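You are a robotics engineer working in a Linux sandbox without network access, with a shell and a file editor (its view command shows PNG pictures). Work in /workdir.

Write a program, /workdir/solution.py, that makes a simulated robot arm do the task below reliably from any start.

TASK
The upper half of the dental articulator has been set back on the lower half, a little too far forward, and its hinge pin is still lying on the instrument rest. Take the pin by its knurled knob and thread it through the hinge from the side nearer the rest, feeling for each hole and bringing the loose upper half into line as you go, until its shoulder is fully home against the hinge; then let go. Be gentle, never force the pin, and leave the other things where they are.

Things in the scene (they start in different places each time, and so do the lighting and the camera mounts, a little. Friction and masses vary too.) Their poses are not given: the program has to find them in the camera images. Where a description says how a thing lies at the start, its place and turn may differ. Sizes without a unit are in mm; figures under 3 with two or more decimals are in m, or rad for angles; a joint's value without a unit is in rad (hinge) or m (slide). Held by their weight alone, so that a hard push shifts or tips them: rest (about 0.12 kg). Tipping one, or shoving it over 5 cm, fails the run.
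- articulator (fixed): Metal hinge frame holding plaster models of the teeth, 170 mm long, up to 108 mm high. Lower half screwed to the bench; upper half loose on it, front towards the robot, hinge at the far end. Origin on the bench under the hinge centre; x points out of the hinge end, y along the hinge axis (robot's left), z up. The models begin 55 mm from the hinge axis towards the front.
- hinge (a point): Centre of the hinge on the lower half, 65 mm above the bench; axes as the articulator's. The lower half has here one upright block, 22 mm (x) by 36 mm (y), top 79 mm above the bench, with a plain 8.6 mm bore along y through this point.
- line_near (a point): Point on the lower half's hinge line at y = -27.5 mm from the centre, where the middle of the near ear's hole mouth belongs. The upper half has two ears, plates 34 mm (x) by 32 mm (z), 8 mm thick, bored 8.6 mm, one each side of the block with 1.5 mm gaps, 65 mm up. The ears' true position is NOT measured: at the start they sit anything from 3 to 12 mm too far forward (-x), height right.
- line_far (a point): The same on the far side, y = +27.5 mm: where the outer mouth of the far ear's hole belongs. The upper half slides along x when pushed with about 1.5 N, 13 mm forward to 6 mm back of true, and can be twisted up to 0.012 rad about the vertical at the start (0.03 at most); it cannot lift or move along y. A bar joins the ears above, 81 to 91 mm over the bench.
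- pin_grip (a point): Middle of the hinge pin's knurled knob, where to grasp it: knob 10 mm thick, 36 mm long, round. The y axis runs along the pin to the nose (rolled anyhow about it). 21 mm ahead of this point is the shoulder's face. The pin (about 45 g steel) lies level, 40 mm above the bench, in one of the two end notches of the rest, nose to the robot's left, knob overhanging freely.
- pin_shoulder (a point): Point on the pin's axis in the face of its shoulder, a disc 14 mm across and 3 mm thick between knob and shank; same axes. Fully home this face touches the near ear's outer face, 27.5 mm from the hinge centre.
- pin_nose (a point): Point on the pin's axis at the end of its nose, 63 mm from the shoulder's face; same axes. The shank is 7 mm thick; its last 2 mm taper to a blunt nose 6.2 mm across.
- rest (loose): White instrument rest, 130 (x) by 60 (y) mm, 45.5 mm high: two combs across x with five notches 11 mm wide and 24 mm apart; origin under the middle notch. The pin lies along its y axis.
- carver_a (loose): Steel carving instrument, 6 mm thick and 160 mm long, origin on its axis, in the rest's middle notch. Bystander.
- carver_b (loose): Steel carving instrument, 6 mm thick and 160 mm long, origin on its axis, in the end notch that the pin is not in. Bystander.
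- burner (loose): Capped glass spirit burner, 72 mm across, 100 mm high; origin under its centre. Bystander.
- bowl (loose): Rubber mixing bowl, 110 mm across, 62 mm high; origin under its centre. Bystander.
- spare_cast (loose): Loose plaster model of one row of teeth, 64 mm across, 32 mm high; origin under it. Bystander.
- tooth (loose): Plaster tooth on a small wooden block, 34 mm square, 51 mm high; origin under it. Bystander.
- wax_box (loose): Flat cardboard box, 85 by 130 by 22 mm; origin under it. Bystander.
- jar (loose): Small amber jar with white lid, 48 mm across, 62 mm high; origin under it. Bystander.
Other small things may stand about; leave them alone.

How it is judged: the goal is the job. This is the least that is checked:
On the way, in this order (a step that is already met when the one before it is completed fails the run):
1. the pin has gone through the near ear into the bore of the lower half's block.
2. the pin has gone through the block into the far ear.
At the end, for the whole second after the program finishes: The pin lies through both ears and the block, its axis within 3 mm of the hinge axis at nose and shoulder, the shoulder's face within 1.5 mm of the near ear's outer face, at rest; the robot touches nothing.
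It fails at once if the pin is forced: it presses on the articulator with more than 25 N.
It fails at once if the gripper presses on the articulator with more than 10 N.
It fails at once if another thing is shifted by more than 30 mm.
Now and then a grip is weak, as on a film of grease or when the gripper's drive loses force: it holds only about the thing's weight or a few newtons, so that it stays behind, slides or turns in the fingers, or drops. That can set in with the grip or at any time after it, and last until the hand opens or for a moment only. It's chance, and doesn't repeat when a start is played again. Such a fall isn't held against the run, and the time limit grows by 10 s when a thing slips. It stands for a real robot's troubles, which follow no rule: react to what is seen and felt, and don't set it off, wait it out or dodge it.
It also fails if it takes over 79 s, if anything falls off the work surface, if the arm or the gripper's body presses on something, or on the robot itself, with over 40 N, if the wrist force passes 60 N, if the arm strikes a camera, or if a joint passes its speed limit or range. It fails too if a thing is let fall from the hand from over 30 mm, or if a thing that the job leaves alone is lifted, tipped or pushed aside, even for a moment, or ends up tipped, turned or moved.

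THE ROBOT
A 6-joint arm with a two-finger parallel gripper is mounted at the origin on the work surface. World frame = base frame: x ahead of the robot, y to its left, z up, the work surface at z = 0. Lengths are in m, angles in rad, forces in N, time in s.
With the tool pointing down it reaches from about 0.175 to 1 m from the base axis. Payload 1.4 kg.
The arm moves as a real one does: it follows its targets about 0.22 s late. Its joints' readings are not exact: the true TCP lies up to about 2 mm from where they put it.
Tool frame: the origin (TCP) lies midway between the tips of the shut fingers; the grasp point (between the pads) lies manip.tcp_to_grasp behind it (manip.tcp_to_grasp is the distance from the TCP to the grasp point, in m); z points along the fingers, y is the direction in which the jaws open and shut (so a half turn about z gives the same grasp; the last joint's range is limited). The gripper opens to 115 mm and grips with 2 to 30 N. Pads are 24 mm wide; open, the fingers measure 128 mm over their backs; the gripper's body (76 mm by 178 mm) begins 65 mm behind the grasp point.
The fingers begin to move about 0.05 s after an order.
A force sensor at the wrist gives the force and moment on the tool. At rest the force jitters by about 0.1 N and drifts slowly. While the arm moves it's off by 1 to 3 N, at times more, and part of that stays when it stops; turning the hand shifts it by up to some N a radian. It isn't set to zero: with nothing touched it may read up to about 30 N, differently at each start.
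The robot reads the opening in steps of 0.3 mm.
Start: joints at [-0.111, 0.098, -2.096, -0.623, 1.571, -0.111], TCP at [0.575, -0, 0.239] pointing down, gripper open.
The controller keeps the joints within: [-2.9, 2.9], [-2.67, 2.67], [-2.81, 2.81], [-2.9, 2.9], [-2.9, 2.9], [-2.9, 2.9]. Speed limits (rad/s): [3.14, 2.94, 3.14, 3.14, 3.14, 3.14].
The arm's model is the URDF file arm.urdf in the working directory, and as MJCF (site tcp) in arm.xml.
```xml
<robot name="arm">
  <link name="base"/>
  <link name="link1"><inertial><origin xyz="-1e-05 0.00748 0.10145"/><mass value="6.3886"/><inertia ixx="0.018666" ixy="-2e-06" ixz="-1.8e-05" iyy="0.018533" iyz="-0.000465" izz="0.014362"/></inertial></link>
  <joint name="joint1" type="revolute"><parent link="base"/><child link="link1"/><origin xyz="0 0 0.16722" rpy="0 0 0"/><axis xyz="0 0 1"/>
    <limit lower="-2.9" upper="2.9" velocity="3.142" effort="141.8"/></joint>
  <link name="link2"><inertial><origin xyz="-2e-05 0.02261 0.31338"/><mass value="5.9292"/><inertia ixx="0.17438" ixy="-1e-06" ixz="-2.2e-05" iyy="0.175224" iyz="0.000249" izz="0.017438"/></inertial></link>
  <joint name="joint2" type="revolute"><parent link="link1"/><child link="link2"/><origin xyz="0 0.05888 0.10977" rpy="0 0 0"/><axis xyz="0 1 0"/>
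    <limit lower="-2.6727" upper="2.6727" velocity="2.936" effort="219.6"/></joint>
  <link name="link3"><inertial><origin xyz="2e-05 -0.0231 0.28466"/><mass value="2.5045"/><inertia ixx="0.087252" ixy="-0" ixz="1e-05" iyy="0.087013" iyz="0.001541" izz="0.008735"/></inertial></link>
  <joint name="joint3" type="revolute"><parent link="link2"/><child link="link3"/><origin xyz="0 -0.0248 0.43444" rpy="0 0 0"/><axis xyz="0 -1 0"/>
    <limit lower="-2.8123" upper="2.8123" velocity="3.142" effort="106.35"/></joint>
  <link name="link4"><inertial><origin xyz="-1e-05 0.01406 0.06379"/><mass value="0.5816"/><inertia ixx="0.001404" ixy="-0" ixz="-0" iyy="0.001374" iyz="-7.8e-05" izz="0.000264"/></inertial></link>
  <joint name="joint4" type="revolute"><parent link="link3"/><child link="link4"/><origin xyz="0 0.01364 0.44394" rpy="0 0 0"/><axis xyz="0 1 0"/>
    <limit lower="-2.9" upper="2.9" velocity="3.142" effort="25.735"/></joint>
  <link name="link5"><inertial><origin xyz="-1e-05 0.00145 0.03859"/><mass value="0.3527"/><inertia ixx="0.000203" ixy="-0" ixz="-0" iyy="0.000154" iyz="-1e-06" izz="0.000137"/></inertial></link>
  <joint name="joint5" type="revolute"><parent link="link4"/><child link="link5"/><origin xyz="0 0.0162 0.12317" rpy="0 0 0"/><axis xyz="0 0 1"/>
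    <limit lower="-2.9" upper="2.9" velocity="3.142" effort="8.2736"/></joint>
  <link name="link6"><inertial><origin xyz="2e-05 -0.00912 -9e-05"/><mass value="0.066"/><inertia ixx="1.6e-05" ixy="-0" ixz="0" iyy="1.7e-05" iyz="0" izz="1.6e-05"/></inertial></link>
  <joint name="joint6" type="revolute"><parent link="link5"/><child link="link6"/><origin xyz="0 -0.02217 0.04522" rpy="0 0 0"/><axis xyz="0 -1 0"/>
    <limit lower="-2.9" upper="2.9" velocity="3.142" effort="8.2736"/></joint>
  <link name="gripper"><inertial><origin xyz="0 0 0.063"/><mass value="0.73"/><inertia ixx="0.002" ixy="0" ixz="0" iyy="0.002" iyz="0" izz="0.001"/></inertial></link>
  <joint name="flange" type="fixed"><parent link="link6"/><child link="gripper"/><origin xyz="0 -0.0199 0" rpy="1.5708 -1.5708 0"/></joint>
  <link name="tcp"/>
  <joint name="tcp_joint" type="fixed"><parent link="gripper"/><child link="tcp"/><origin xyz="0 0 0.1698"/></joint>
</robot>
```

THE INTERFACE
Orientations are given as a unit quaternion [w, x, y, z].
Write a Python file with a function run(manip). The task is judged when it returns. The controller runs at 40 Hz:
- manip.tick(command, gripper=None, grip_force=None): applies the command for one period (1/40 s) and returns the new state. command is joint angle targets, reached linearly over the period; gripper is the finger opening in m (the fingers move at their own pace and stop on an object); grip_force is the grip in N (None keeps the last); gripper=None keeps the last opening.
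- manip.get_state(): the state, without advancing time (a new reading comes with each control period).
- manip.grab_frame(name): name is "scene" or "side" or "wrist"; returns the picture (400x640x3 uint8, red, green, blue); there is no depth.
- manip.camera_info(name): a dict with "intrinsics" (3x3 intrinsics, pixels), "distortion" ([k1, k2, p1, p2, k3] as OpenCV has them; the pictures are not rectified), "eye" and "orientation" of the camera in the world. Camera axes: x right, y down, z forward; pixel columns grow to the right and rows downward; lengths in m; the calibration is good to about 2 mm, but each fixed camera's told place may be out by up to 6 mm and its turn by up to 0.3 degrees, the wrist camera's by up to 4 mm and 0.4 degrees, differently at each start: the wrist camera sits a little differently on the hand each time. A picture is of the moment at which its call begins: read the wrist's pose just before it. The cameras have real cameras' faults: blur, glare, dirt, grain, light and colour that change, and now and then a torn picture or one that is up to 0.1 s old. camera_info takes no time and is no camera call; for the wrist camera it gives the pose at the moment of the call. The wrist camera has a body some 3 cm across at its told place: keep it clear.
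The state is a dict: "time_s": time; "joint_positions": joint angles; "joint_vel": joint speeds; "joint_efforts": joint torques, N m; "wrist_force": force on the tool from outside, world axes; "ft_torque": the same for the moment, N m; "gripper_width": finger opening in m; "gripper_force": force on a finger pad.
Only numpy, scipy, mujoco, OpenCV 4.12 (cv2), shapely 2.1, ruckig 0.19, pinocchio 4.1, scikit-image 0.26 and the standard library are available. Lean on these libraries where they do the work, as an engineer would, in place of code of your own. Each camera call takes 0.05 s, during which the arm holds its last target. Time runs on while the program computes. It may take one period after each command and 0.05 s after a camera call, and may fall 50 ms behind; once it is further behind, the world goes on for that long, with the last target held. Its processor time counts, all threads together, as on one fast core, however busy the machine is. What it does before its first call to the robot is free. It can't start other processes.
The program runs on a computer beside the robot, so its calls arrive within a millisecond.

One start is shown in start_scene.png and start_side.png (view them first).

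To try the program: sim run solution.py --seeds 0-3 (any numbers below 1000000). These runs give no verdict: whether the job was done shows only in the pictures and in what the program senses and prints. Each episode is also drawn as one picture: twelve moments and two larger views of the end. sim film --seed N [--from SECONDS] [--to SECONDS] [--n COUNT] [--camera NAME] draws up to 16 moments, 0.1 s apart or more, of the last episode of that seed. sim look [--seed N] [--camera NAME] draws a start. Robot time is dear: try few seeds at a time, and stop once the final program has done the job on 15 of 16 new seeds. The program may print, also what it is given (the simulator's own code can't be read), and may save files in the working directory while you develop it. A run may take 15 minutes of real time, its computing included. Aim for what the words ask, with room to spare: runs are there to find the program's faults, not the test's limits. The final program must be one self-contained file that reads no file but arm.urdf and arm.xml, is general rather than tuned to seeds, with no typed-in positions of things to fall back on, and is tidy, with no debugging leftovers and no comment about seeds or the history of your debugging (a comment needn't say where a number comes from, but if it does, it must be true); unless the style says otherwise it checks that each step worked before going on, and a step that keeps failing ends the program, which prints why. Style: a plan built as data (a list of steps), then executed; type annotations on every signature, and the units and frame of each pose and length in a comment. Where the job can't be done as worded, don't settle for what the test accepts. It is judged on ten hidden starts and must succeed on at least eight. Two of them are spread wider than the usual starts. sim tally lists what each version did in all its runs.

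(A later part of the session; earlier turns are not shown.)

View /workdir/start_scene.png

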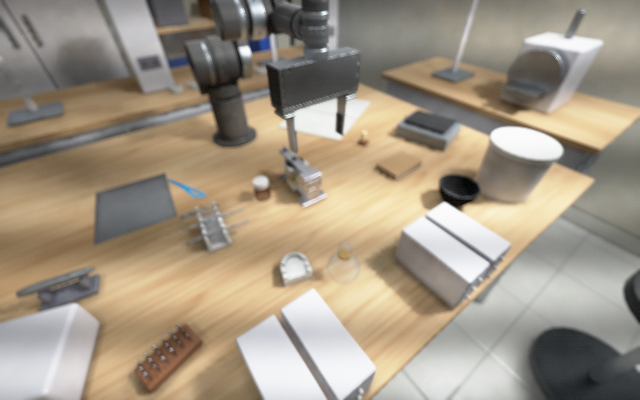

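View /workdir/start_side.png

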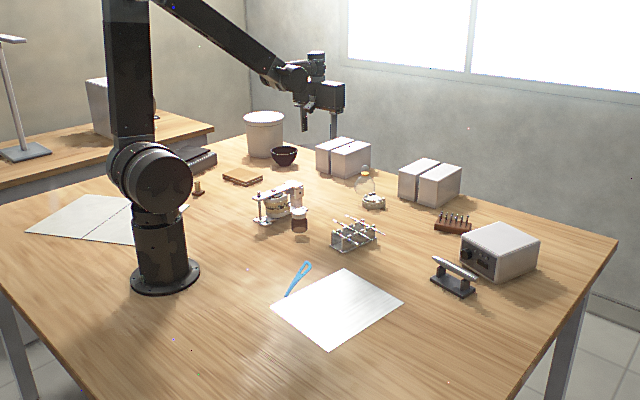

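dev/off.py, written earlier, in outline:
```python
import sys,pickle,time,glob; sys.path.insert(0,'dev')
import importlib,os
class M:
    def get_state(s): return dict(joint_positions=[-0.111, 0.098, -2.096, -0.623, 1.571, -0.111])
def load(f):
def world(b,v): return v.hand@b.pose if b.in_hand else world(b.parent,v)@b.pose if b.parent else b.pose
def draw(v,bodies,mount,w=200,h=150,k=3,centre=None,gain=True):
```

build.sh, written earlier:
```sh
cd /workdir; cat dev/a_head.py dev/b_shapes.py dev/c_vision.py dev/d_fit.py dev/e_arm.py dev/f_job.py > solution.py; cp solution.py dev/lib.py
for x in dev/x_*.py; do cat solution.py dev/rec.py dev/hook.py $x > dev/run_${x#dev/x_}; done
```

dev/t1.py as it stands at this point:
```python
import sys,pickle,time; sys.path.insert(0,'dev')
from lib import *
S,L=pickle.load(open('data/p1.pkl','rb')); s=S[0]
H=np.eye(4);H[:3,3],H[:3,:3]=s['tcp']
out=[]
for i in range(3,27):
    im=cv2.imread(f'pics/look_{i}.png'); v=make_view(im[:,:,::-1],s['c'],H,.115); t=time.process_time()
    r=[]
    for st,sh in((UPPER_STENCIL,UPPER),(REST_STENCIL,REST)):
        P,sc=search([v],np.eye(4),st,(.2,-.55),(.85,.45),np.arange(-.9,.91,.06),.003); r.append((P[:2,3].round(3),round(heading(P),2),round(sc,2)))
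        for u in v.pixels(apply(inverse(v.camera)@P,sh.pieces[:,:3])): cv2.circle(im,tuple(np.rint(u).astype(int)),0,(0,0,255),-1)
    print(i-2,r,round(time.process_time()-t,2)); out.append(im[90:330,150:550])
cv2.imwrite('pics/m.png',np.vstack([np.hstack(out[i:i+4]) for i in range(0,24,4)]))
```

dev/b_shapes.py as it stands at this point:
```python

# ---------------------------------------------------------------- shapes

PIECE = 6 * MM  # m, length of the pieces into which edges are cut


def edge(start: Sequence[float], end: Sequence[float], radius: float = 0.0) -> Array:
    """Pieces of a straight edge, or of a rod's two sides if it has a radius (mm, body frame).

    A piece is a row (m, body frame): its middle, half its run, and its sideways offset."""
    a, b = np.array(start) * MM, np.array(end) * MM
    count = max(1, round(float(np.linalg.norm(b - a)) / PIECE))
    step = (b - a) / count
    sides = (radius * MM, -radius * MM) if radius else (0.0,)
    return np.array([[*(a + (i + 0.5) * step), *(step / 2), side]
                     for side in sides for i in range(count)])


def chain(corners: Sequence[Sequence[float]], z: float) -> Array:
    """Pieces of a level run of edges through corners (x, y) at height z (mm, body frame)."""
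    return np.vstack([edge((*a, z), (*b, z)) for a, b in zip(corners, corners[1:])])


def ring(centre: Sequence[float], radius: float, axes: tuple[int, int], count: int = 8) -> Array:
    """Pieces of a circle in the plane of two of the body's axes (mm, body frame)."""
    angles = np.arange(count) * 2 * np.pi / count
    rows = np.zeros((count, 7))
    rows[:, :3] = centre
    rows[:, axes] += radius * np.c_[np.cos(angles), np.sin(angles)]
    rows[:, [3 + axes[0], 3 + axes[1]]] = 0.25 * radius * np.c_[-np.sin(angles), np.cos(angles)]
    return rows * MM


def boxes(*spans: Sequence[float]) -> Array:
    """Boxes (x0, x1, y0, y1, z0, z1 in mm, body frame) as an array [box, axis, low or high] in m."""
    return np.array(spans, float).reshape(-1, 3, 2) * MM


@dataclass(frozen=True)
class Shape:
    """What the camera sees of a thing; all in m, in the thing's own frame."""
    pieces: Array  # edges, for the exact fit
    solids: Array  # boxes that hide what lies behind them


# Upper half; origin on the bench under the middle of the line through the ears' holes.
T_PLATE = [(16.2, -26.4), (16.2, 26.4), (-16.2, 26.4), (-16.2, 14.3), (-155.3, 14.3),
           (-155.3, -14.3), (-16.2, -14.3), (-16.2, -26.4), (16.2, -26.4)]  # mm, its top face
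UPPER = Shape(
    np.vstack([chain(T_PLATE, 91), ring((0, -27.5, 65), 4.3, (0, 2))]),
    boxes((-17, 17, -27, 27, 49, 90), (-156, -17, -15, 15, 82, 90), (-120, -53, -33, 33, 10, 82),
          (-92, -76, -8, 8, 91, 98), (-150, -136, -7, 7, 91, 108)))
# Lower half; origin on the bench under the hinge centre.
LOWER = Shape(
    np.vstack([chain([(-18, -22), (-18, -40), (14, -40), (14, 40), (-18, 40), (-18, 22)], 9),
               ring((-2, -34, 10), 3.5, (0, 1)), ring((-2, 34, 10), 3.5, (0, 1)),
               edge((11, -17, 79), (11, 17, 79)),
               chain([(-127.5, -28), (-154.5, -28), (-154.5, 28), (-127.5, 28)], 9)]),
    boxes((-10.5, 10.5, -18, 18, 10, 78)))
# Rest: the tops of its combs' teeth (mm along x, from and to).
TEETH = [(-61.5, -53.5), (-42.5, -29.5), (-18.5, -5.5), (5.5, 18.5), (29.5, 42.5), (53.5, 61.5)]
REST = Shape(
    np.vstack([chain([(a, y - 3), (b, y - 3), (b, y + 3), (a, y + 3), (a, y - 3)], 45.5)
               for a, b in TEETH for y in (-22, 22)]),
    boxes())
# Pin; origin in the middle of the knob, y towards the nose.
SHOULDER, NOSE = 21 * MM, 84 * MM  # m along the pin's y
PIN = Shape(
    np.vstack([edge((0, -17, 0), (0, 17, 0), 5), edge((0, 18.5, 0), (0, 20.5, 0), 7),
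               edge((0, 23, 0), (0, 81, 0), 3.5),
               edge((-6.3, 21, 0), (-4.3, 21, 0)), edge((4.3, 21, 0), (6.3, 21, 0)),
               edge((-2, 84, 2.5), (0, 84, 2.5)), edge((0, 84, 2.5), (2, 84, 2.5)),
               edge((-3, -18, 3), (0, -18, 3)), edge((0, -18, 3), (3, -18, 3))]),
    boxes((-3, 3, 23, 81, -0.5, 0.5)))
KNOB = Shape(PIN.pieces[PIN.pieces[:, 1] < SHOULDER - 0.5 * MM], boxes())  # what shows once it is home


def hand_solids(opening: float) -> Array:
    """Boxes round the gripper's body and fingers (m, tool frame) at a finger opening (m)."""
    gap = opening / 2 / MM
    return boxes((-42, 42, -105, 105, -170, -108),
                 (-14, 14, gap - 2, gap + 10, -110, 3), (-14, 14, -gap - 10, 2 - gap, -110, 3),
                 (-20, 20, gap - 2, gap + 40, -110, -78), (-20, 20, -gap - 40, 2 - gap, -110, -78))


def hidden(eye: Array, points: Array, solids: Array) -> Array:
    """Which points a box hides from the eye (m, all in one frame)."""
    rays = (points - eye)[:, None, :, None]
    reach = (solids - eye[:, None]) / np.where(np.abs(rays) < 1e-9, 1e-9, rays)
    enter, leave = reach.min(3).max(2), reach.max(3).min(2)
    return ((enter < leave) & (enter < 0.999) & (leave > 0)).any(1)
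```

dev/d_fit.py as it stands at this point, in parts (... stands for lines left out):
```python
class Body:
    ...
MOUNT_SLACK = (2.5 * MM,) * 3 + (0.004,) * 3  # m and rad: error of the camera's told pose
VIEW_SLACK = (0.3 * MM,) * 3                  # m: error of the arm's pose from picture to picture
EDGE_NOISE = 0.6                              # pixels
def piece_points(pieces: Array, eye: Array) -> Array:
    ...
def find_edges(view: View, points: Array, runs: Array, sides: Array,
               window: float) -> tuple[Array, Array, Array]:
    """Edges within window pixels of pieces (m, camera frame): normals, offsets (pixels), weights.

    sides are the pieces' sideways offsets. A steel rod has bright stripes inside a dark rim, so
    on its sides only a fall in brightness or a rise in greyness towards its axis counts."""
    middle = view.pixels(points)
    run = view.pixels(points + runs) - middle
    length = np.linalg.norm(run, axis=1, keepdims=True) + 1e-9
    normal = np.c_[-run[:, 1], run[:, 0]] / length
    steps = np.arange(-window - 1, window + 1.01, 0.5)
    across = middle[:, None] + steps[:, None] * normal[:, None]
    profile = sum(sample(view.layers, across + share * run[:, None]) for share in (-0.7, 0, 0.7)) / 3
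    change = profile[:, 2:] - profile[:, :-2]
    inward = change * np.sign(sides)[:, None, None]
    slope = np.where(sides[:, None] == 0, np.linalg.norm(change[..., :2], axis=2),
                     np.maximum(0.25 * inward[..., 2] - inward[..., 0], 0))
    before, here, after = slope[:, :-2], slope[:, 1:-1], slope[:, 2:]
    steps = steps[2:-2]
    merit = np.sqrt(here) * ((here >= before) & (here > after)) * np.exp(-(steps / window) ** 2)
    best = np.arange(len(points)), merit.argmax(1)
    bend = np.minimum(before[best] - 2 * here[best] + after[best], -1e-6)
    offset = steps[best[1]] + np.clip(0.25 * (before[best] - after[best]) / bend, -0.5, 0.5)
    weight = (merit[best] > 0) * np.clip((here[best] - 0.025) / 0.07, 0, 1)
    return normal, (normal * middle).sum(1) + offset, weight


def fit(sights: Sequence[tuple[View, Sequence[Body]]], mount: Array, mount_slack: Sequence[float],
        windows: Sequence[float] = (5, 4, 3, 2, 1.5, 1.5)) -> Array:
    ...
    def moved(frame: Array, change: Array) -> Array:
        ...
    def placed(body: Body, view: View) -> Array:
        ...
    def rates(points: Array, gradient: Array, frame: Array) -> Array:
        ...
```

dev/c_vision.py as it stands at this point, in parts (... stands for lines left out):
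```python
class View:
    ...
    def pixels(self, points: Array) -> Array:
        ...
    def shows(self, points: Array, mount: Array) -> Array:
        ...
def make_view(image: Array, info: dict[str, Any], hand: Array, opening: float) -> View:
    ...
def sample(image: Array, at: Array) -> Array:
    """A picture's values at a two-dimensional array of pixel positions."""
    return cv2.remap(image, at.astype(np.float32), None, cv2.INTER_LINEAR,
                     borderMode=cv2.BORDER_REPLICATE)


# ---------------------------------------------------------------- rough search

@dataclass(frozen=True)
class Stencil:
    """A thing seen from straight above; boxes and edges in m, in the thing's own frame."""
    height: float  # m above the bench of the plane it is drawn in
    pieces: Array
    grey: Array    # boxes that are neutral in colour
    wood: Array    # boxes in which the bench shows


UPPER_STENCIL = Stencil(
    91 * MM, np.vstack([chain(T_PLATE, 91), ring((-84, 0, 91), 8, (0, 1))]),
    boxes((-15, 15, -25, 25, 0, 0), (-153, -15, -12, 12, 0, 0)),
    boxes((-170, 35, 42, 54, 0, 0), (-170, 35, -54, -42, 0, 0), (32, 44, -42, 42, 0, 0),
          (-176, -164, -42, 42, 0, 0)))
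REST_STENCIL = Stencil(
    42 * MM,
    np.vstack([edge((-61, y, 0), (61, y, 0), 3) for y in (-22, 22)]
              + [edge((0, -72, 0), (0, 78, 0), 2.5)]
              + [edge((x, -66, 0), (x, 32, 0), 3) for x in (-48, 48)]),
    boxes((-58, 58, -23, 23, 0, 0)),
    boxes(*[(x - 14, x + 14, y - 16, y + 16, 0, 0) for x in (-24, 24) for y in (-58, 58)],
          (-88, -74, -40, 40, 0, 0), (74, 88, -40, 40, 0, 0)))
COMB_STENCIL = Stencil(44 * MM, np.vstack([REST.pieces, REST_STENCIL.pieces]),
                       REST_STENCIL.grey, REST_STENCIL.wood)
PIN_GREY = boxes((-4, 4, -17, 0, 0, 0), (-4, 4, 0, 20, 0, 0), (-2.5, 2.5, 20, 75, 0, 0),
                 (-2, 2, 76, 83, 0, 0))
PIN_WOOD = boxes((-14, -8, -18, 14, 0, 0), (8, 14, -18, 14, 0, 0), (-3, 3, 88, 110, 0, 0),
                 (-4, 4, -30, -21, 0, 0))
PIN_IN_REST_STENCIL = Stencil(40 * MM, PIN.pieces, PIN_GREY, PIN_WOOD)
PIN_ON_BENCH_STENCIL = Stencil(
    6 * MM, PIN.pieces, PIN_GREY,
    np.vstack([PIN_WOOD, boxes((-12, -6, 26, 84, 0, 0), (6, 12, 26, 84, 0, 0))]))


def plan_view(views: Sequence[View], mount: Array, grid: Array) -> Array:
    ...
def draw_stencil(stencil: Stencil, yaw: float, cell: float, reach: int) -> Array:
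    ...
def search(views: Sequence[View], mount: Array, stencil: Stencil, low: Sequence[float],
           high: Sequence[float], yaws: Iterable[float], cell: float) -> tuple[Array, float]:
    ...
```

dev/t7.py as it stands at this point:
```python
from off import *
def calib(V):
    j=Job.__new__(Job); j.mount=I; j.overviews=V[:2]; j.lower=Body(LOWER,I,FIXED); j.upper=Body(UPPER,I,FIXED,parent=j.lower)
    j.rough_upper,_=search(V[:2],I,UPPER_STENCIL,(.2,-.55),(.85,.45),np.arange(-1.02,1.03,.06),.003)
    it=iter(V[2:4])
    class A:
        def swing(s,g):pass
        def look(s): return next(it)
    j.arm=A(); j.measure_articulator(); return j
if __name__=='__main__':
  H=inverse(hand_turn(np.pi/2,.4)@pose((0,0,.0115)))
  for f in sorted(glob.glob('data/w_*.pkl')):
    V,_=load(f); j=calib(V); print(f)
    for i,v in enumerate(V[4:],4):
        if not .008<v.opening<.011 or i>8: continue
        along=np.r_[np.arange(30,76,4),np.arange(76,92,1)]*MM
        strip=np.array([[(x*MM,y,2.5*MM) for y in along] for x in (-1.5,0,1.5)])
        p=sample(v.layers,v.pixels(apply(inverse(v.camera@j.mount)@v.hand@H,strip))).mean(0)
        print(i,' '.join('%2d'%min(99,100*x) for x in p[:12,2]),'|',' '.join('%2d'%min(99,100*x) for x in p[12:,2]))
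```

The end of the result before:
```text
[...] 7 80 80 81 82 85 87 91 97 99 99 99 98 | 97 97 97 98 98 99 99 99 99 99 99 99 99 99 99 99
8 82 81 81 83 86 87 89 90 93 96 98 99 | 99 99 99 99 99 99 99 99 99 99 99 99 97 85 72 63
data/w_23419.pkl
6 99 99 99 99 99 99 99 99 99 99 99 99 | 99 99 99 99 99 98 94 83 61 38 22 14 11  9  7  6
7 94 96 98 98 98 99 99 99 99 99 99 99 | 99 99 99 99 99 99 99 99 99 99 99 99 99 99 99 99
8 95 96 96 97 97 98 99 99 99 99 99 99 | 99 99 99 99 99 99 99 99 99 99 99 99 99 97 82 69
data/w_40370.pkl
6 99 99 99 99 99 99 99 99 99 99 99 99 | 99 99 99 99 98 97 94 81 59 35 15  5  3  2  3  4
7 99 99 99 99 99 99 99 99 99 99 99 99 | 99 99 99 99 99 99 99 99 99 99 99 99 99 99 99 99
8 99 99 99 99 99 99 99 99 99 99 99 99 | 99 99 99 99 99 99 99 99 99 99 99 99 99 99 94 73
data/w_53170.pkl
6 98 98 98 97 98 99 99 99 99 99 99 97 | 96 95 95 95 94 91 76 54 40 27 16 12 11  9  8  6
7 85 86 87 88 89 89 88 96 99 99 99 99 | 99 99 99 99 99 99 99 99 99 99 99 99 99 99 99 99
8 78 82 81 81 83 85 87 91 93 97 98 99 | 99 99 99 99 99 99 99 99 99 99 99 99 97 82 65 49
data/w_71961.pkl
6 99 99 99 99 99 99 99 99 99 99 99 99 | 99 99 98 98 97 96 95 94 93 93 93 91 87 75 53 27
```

```bash
cd /workdir; for s in $(seq 25 48); do sim look --seed $s --camera wrist >/dev/null; done; cat > dev/t8.py <<'E'
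from off import *
S,L=pickle.load(open('data/p1.pkl','rb')); s=S[0]
H=np.eye(4);H[:3,3],H[:3,:3]=s['tcp']; out=[]
fs=sorted(glob.glob('pics/look_*.png'),key=lambda s:int(s.split('_')[1][:-4]))[2:]
for i,f in enumerate(fs,1):
    im=cv2.imread(f); v=make_view(im[:,:,::-1],s['c'],H,.115)
    P,sc=search([v],I,UPPER_STENCIL,(.2,-.55),(.85,.45),np.arange(-.9,.91,.06),.003)
    Q,sq=search([v],I,REST_STENCIL,(.2,-.55),(.85,.45),np.arange(-.9,.91,.06),.003)
    if i>24: print(i,P[:2,3],round(heading(P),2),round(sc,2),Q[:2,3],round(heading(Q),2),round(sq,2))
    g=np.dstack(np.meshgrid(np.arange(-.15,.2,.0015),np.arange(.08,-.27,-.0015),[.06]))
    o=sample(im,v.pixels(apply(inverse(v.camera)@P,g))); o=np.clip(o*(130/np.median(o)),0,255).astype(np.uint8)
    px=lambda x,y:(int((x+.15)/.0015),int((.08-y)/.0015))
    cv2.rectangle(o,px(-.015,-.03),px(.025,-.145),(0,0,255),1); cv2.putText(o,str(i),(3,15),0,.5,(255,0,0),2); out.append(o)
sheet(out,8)
E
python dev/t8.py
```

View /workdir/pics/m.png

```text
25 [ 0.64 -0.04] -0.06 1.06 [ 0.45 -0.34] 0.18 0.79
26 [0.62 0.04] 0.12 0.81 [ 0.48 -0.11] -0.18 0.37
27 [0.64 0.04] -0.12 1.12 [ 0.57 -0.11] -0.06 0.83
28 [0.65 0.2 ] -0.06 1.01 [0.54 0.25] -0.0 0.44
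29 [0.62 0.1 ] -0.12 0.89 [ 0.56 -0.17] 0.6 0.76
30 [0.54 0.01] -0.0 1.09 [ 0.52 -0.24] -0.48 0.8
31 [0.65 0.04] -0.0 1.09 [ 0.51 -0.24] -0.12 0.8
32 [0.56 0.18] -0.12 0.8 [ 0.43 -0.27] -0.3 0.52
33 [0.63 0.1 ] -0.18 0.9 [ 0.58 -0.27] -0.24 0.63
34 [0.53 0.1 ] -0.06 0.57 [ 0.48 -0.23] -0.06 0.47
35 [ 0.67 -0.01] 0.24 1.09 [ 0.54 -0.32] -0.0 0.66
36 [0.55 0.05] -0.0 1.06 [ 0.48 -0.33] -0.6 0.62
37 [0.56 0.05] 0.12 1.1 [0.43 0.05] 0.06 0.54
38 [ 0.52 -0.02] 0.06 1.03 [ 0.48 -0.23] 0.12 0.83
39 [0.61 0.08] -0.12 1.01 [ 0.58 -0.23] 0.18 0.9
40 [0.58 0.24] -0.24 1.06 [ 0.51 -0.3 ] -0.54 0.63
41 [0.53 0.19] 0.18 0.61 [ 0.43 -0.33] 0.18 0.71
42 [0.51 0.07] 0.12 0.93 [ 0.44 -0.3 ] 0.06 0.79
43 [0.59 0.07] 0.18 1.17 [ 0.44 -0.39] -0.12 0.52
44 [0.6  0.17] 0.24 0.72 [ 0.6 -0.5] -0.24 0.52
45 [0.58 0.02] 0.18 0.96 [ 0.6 -0.5] -0.3 0.39
46 [0.66 0.09] 0.06 1.17 [ 0.46 -0.29] -0.24 0.68
47 [0.6 0.1] -0.24 0.71 [ 0.48 -0.21] 0.18 0.61
48 [0.62 0.14] 0.12 0.79 [ 0.55 -0.11] 0.6 0.82
```

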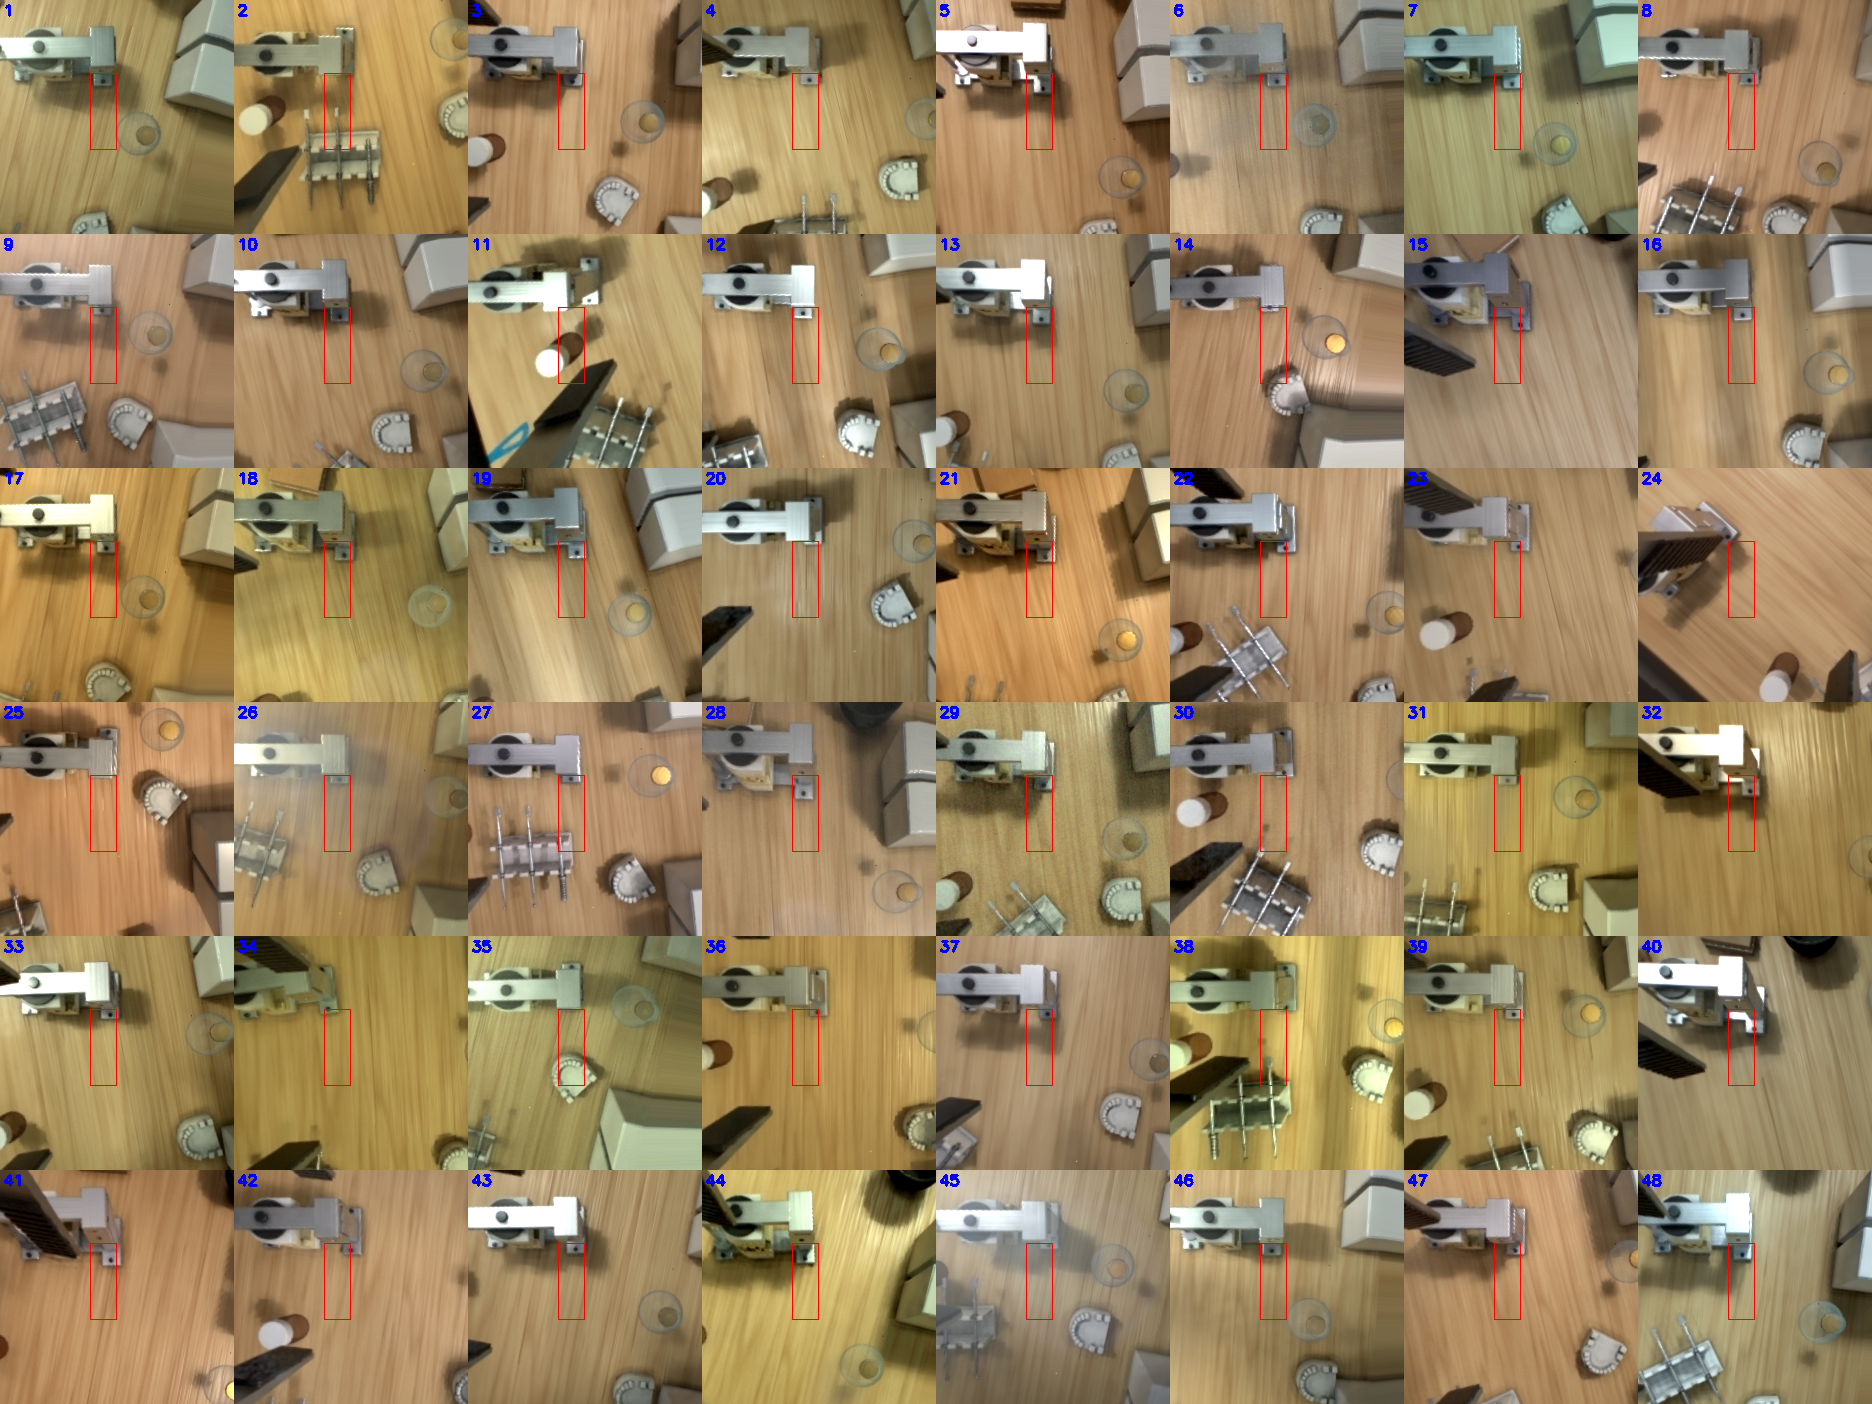

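```bash
cd /workdir; python - <<'E'
s=open('dev/b_shapes.py').read()
a=s.index("               edge((-2, 84, 2.5)"); b=s.index("    boxes((-3, 3, 23")
s=s[:a]+'''               ends(82, 2.6), ends(-14, -4.3)]),
'''+s[b:]
s=s.replace('''def boxes(''','''def ends(y: float, radius: float) -> Array:
    """Pieces of a rod's end, taken as a ball at y on its axis, bulging by radius (mm, body frame)."""
    return np.array([[x * radius, y, 0, 0.5, 0, 0, radius] for x in (-0.4, 0, 0.4)]) * MM


def boxes(''')
s=s.replace("PIN.pieces[:, 1] < SHOULDER - 0.5 * MM","PIN.pieces[:, 1] < SHOULDER - 0.5 * MM")
open('dev/b_shapes.py','w').write(s)
s=open('dev/d_fit.py').read()
s=s.replace("np.maximum(0.25 * inward[..., 2] - inward[..., 0], 0))","np.maximum(0.4 * inward[..., 2], 0) + np.maximum(-inward[..., 0], 0))")
open('dev/d_fit.py','w').write(s)
s=open('dev/c_vision.py').read()
a=s.index('PIN_GREY = '); b=s.index('PIN_IN_REST_STENCIL =')
s=s[:a]+'''PIN_GREY = boxes((-3, 3, -17, -12, 0, 0), (-4, 4, -12, 20, 0, 0), (-2.5, 2.5, 20, 78, 0, 0),
                 (-2, 2, 78, 83, 0, 0))
PIN_WOOD = boxes((-13, -7, -18, 14, 0, 0), (7, 13, -18, 14, 0, 0), (-3, 3, 86, 92, 0, 0),
                 (-3, 3, 92, 110, 0, 0), (-4, 4, -26, -20, 0, 0))
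'''+s[b:]
open('dev/c_vision.py','w').write(s)
E
bash dev/build.sh
cat > dev/t9.py <<'E'
from t7 import *
out=[]
truth={'14278':-.51,'23419':.08-.09,'40370':-.17,'18502':.94-.17}
for f in sorted(glob.glob('data/w_*.pkl')):
    V,Lg=load(f); j=calib(V); print(f,'mount',twist_of(j.mount)*1e3)
    Q,sq=search(V[:2],I,REST_STENCIL,(.2,-.55),(.85,.45),np.arange(-1.02,1.03,.06),.003); c=Q[:2,3]; v=V[4]
    st,s1=search([v],j.mount,COMB_STENCIL,c-.13,c+.13,heading(Q)+np.arange(-.21,.22,.03),.00125)
    re=Body(REST,level(st,j.bench),(.002,.002,.001,0,0,.02)); fit([(v,[re])],j.mount,FIXED,(3,2,1.5,1.5))
    st,s2=search([v],j.mount,PIN_IN_REST_STENCIL,c-.14,c+.14,[heading(re.pose)],.00125)
    pin=Body(PIN,level(st,re.pose[2,3]+.04),(.001,.002,0,0,0,.01)); a=twist_of(inverse(re.pose)@pin.pose)*1e3
    fit([(v,[pin])],j.mount,FIXED,(3,2,1.5,1.5)); print(round(sq,2),round(s1,2),re.support,round(s2,2),a,twist_of(inverse(re.pose)@pin.pose)*1e3,pin.support)
    fit([(V[5],[pin])],j.mount,FIXED,(3,2,1.5)); print(twist_of(inverse(re.pose)@pin.pose)*1e3,pin.support)
    out.append(draw(v,[re,pin],j.mount))
    if '71961' in f:
        g=np.dstack(np.meshgrid(np.arange(-.1,.1,.001/3),np.arange(.0,-.15,-.001/3),[.062])); w=V[3]
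        o=sample(w.im[:,:,::-1],w.pixels(apply(inverse(w.camera@j.mount)@j.lower.pose,g)))[:450,:600].copy(); cv2.line(o,(300,0),(300,450),(0,0,255)); jar=o
        w=V[1]; o=sample(w.im[:,:,::-1],w.pixels(apply(inverse(w.camera@j.mount)@j.lower.pose,g)))[:450,:600].copy(); cv2.line(o,(300,0),(300,450),(0,0,255)); jar2=o
sheet(out+[jar,jar2],3)
E
python dev/t9.py
```

View /workdir/pics/m.png

```text
data/w_14278.pkl mount [ 1.93 -2.05  0.72  0.2   1.88 -1.16]
0.71 1.03 1.0 0.93 [-47.33 -51.3   40.     0.     0.     0.  ] [-47.64 -51.31  40.     0.     0.    -0.56] 0.7619047619047619
[-47.58 -51.6   40.     0.     0.     4.2 ] 0.7619047619047619
data/w_18502.pkl mount [ 1.12  0.98  0.21 -9.72  6.19 -4.39]
0.73 1.01 1.0 0.92 [ 48.9 -50.2  40.    0.    0.   -0. ] [ 48.12 -51.11  40.     0.     0.    -2.76] 0.7857142857142857
[ 47.95 -51.03  40.     0.     0.     0.68] 0.7380952380952381
data/w_23419.pkl mount [-1.25 -0.05  0.35 -0.96 -1.62 -1.94]
0.77 1.0 1.0 0.94 [ 48.71 -50.66  40.     0.     0.    -0.  ] [ 48.06 -50.78  40.     0.     0.     4.78] 0.7142857142857143
[ 48.24 -50.99  40.     0.     0.     3.26] 0.6666666666666666
data/w_40370.pkl mount [-1.33 -1.15 -2.78 -1.92  3.47 -0.23]
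0.84 1.01 1.0 1.03 [-48.67 -50.87  40.     0.     0.     0.  ] [-48.34 -51.18  40.     0.     0.     3.18] 0.6904761904761905
[-48.72 -51.76  40.     0.     0.    -2.35] 0.7619047619047619
data/w_53170.pkl mount [-0.08 -1.33  1.99  4.67  2.27 -5.47]
0.72 0.87 0.953125 0.76 [ 47.52 -50.68  40.     0.     0.    -0.  ] [ 47.89 -50.96  40.     0.     0.    -1.86] 0.7619047619047619
[ 47.68 -50.97  40.     0.     0.    -2.24] 0.7857142857142857
data/w_71961.pkl mount [-2.91 -3.11 -2.04  0.04  2.72 -6.34]
0.83 0.85 0.84375 0.85 [-47.13 -51.47  40.     0.     0.     0.  ] [-47.8  -50.83  40.     0.     0.    -4.51] 0.7142857142857143
[-48.12 -51.1   40.     0.     0.   -12.62] 0.5714285714285714
```

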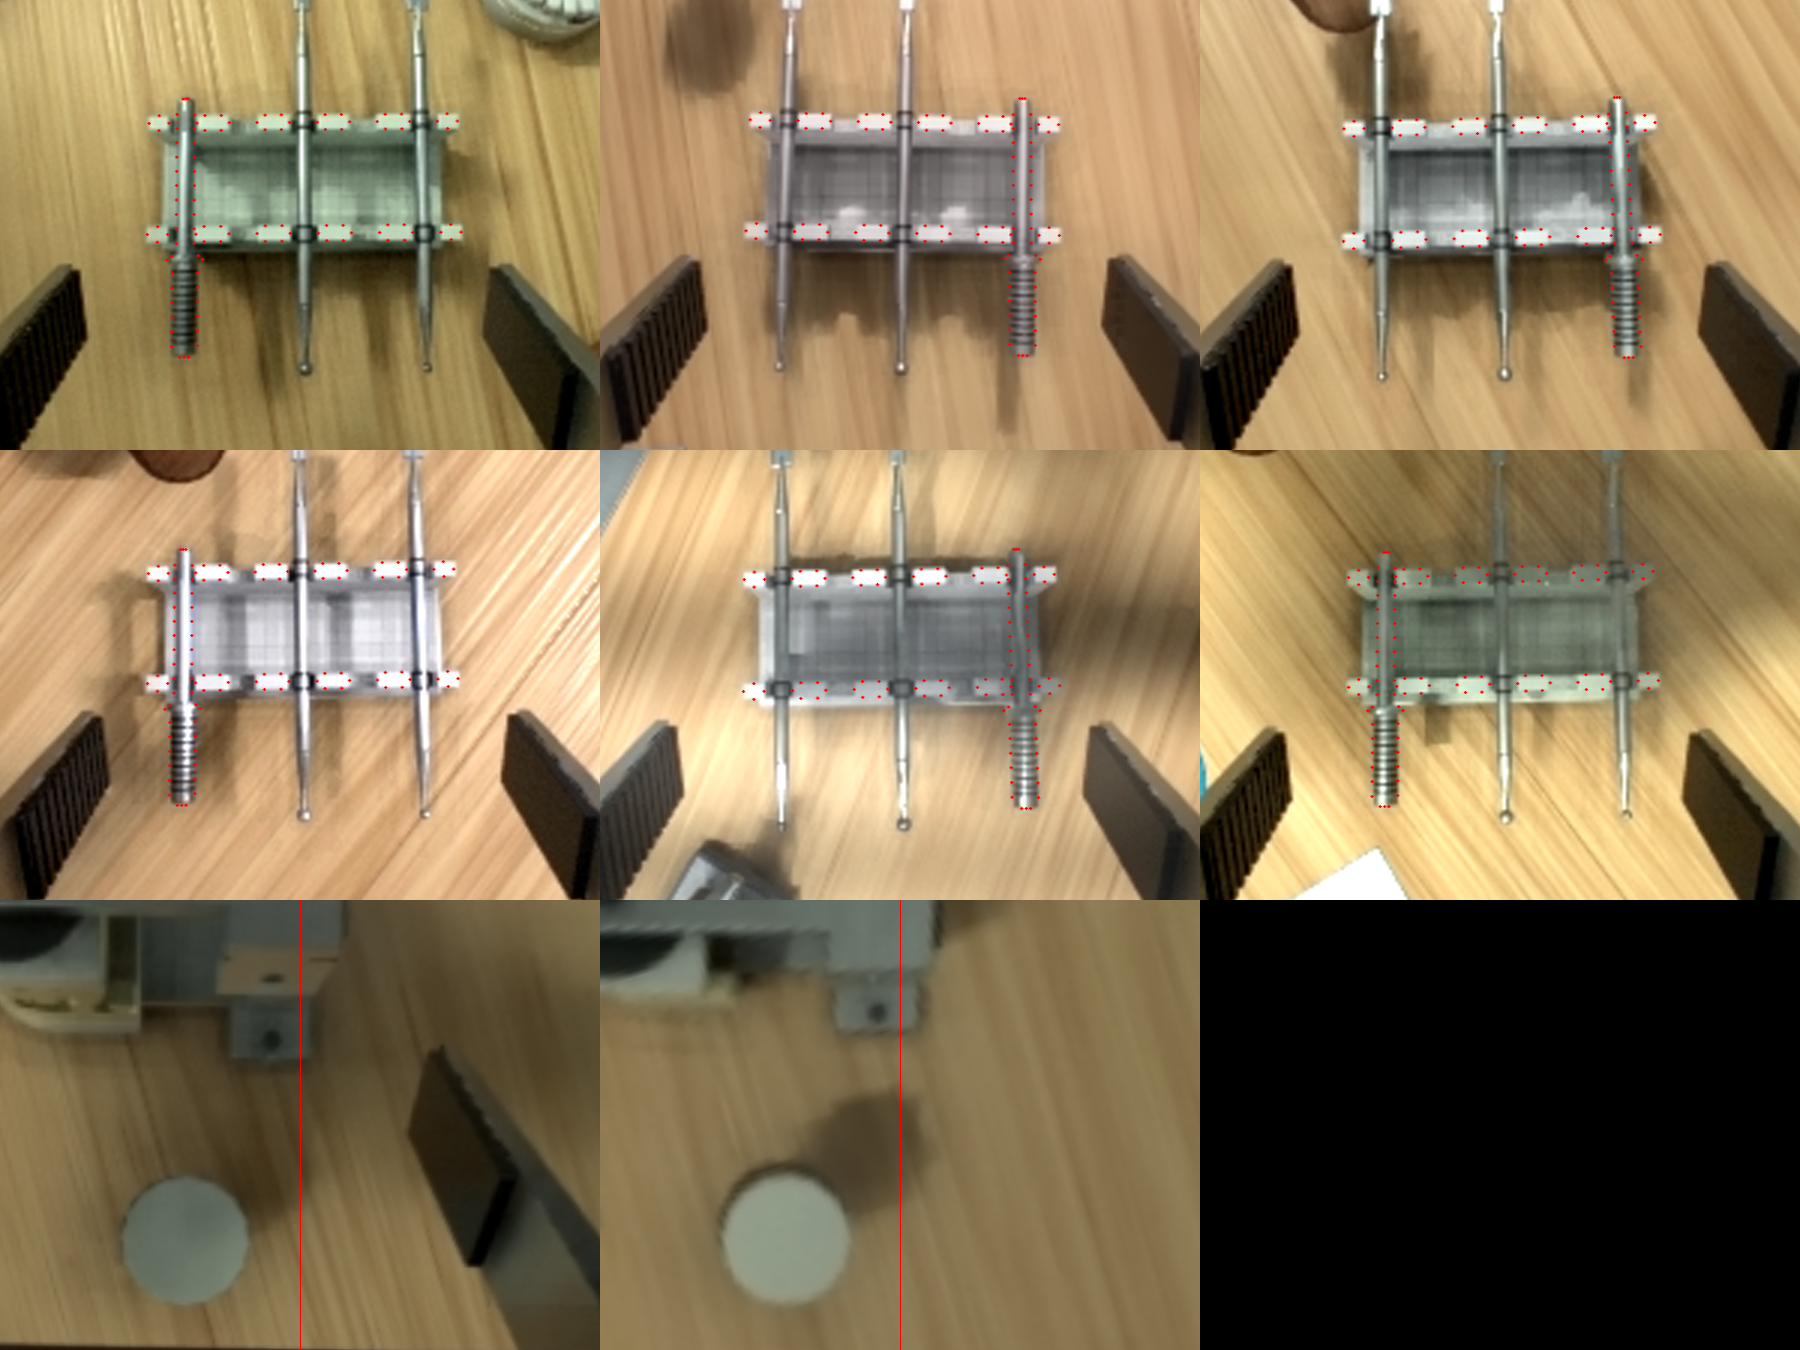

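```bash
cd /workdir; cat > dev/t10.py <<'E'
from t7 import *
truth={'14278':-.51,'23419':.08-.09,'40370':-.17,'18502':.94-.17}
H=inverse(hand_turn(np.pi/2,.4)@pose((0,0,.0115))); out=[]
for k,dx in truth.items():
    V,Lg=load(f'data/w_{k}.pkl'); marks=pickle.load(open(f'data/w_{k}.marks','rb')); j=calib(V)
    t=[m[1] for m in marks if m[0].startswith('push')][0]; q=[q for q,s in Lg if s['time_s']<=t][-1]
    mid=apply(arm.forward(q)@H,(0,.055,0))+j.lower.pose[:3,0]*dx*MM
    err=lambda: apply(inverse(j.lower.pose),mid)[0]*1e3
    e0=err(); lat=[]
    for i in (6,7,8):
        p=Body(PIN,H,(.001,0,0,0,0,.004),in_hand=True); fit([(V[i],[p])],j.mount,FIXED,(2,1.5,1.5)); lat.append(apply(inverse(H)@p.pose,(0,.055,0))[0]*1e3)
    L0=j.lower.pose.copy(); U0=j.upper.pose.copy(); res=[]
    for us,bs in ((.3,'both'),(3,'both')):
        j.lower.pose=L0.copy(); j.upper.pose=U0.copy(); j.lower.slack=(.0007,.0007,0,0,0,.002); j.upper.slack=(us*MM,0,0,0,0,.005)
        fit([(V[8],[j.lower,j.upper,Body(PIN,p.pose,FIXED,in_hand=True)])],j.mount,FIXED,(3,2,1.5,1.5)); res.append((err(),(j.upper.pose[0,3]-U0[0,3])*1e3))
    print(k,'raw %.2f'%e0,'pin lat',np.array(lat),'after lineup',np.array(res).ravel(),'total',np.array(res)[:,0]+lat[-1])
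    out.append(draw(V[8],[j.lower,j.upper,p],j.mount,90,150,6,(320,120)))
    out.append(draw(V[2],[j.lower,j.upper],j.mount,90,150,6,(320,150)))
sheet(out,4)
E
python dev/t10.py
```

View /workdir/pics/m.png

```text
14278 raw 0.37 pin lat [-0.53 -0.6  -0.57] after lineup [0.02 0.39 0.1  0.61] total [-0.56 -0.47]
23419 raw -0.16 pin lat [0.46 0.46 0.44] after lineup [-0.51 -0.05 -0.6  -0.17] total [-0.07 -0.16]
40370 raw -0.38 pin lat [-0.17 -0.25 -0.24] after lineup [ 0.05 -0.13 -0.02 -0.21] total [-0.19 -0.27]
18502 raw 1.08 pin lat [-0.89 -0.75 -0.84] after lineup [ 1.76  0.15  0.98 -0.72] total [0.92 0.14]
```

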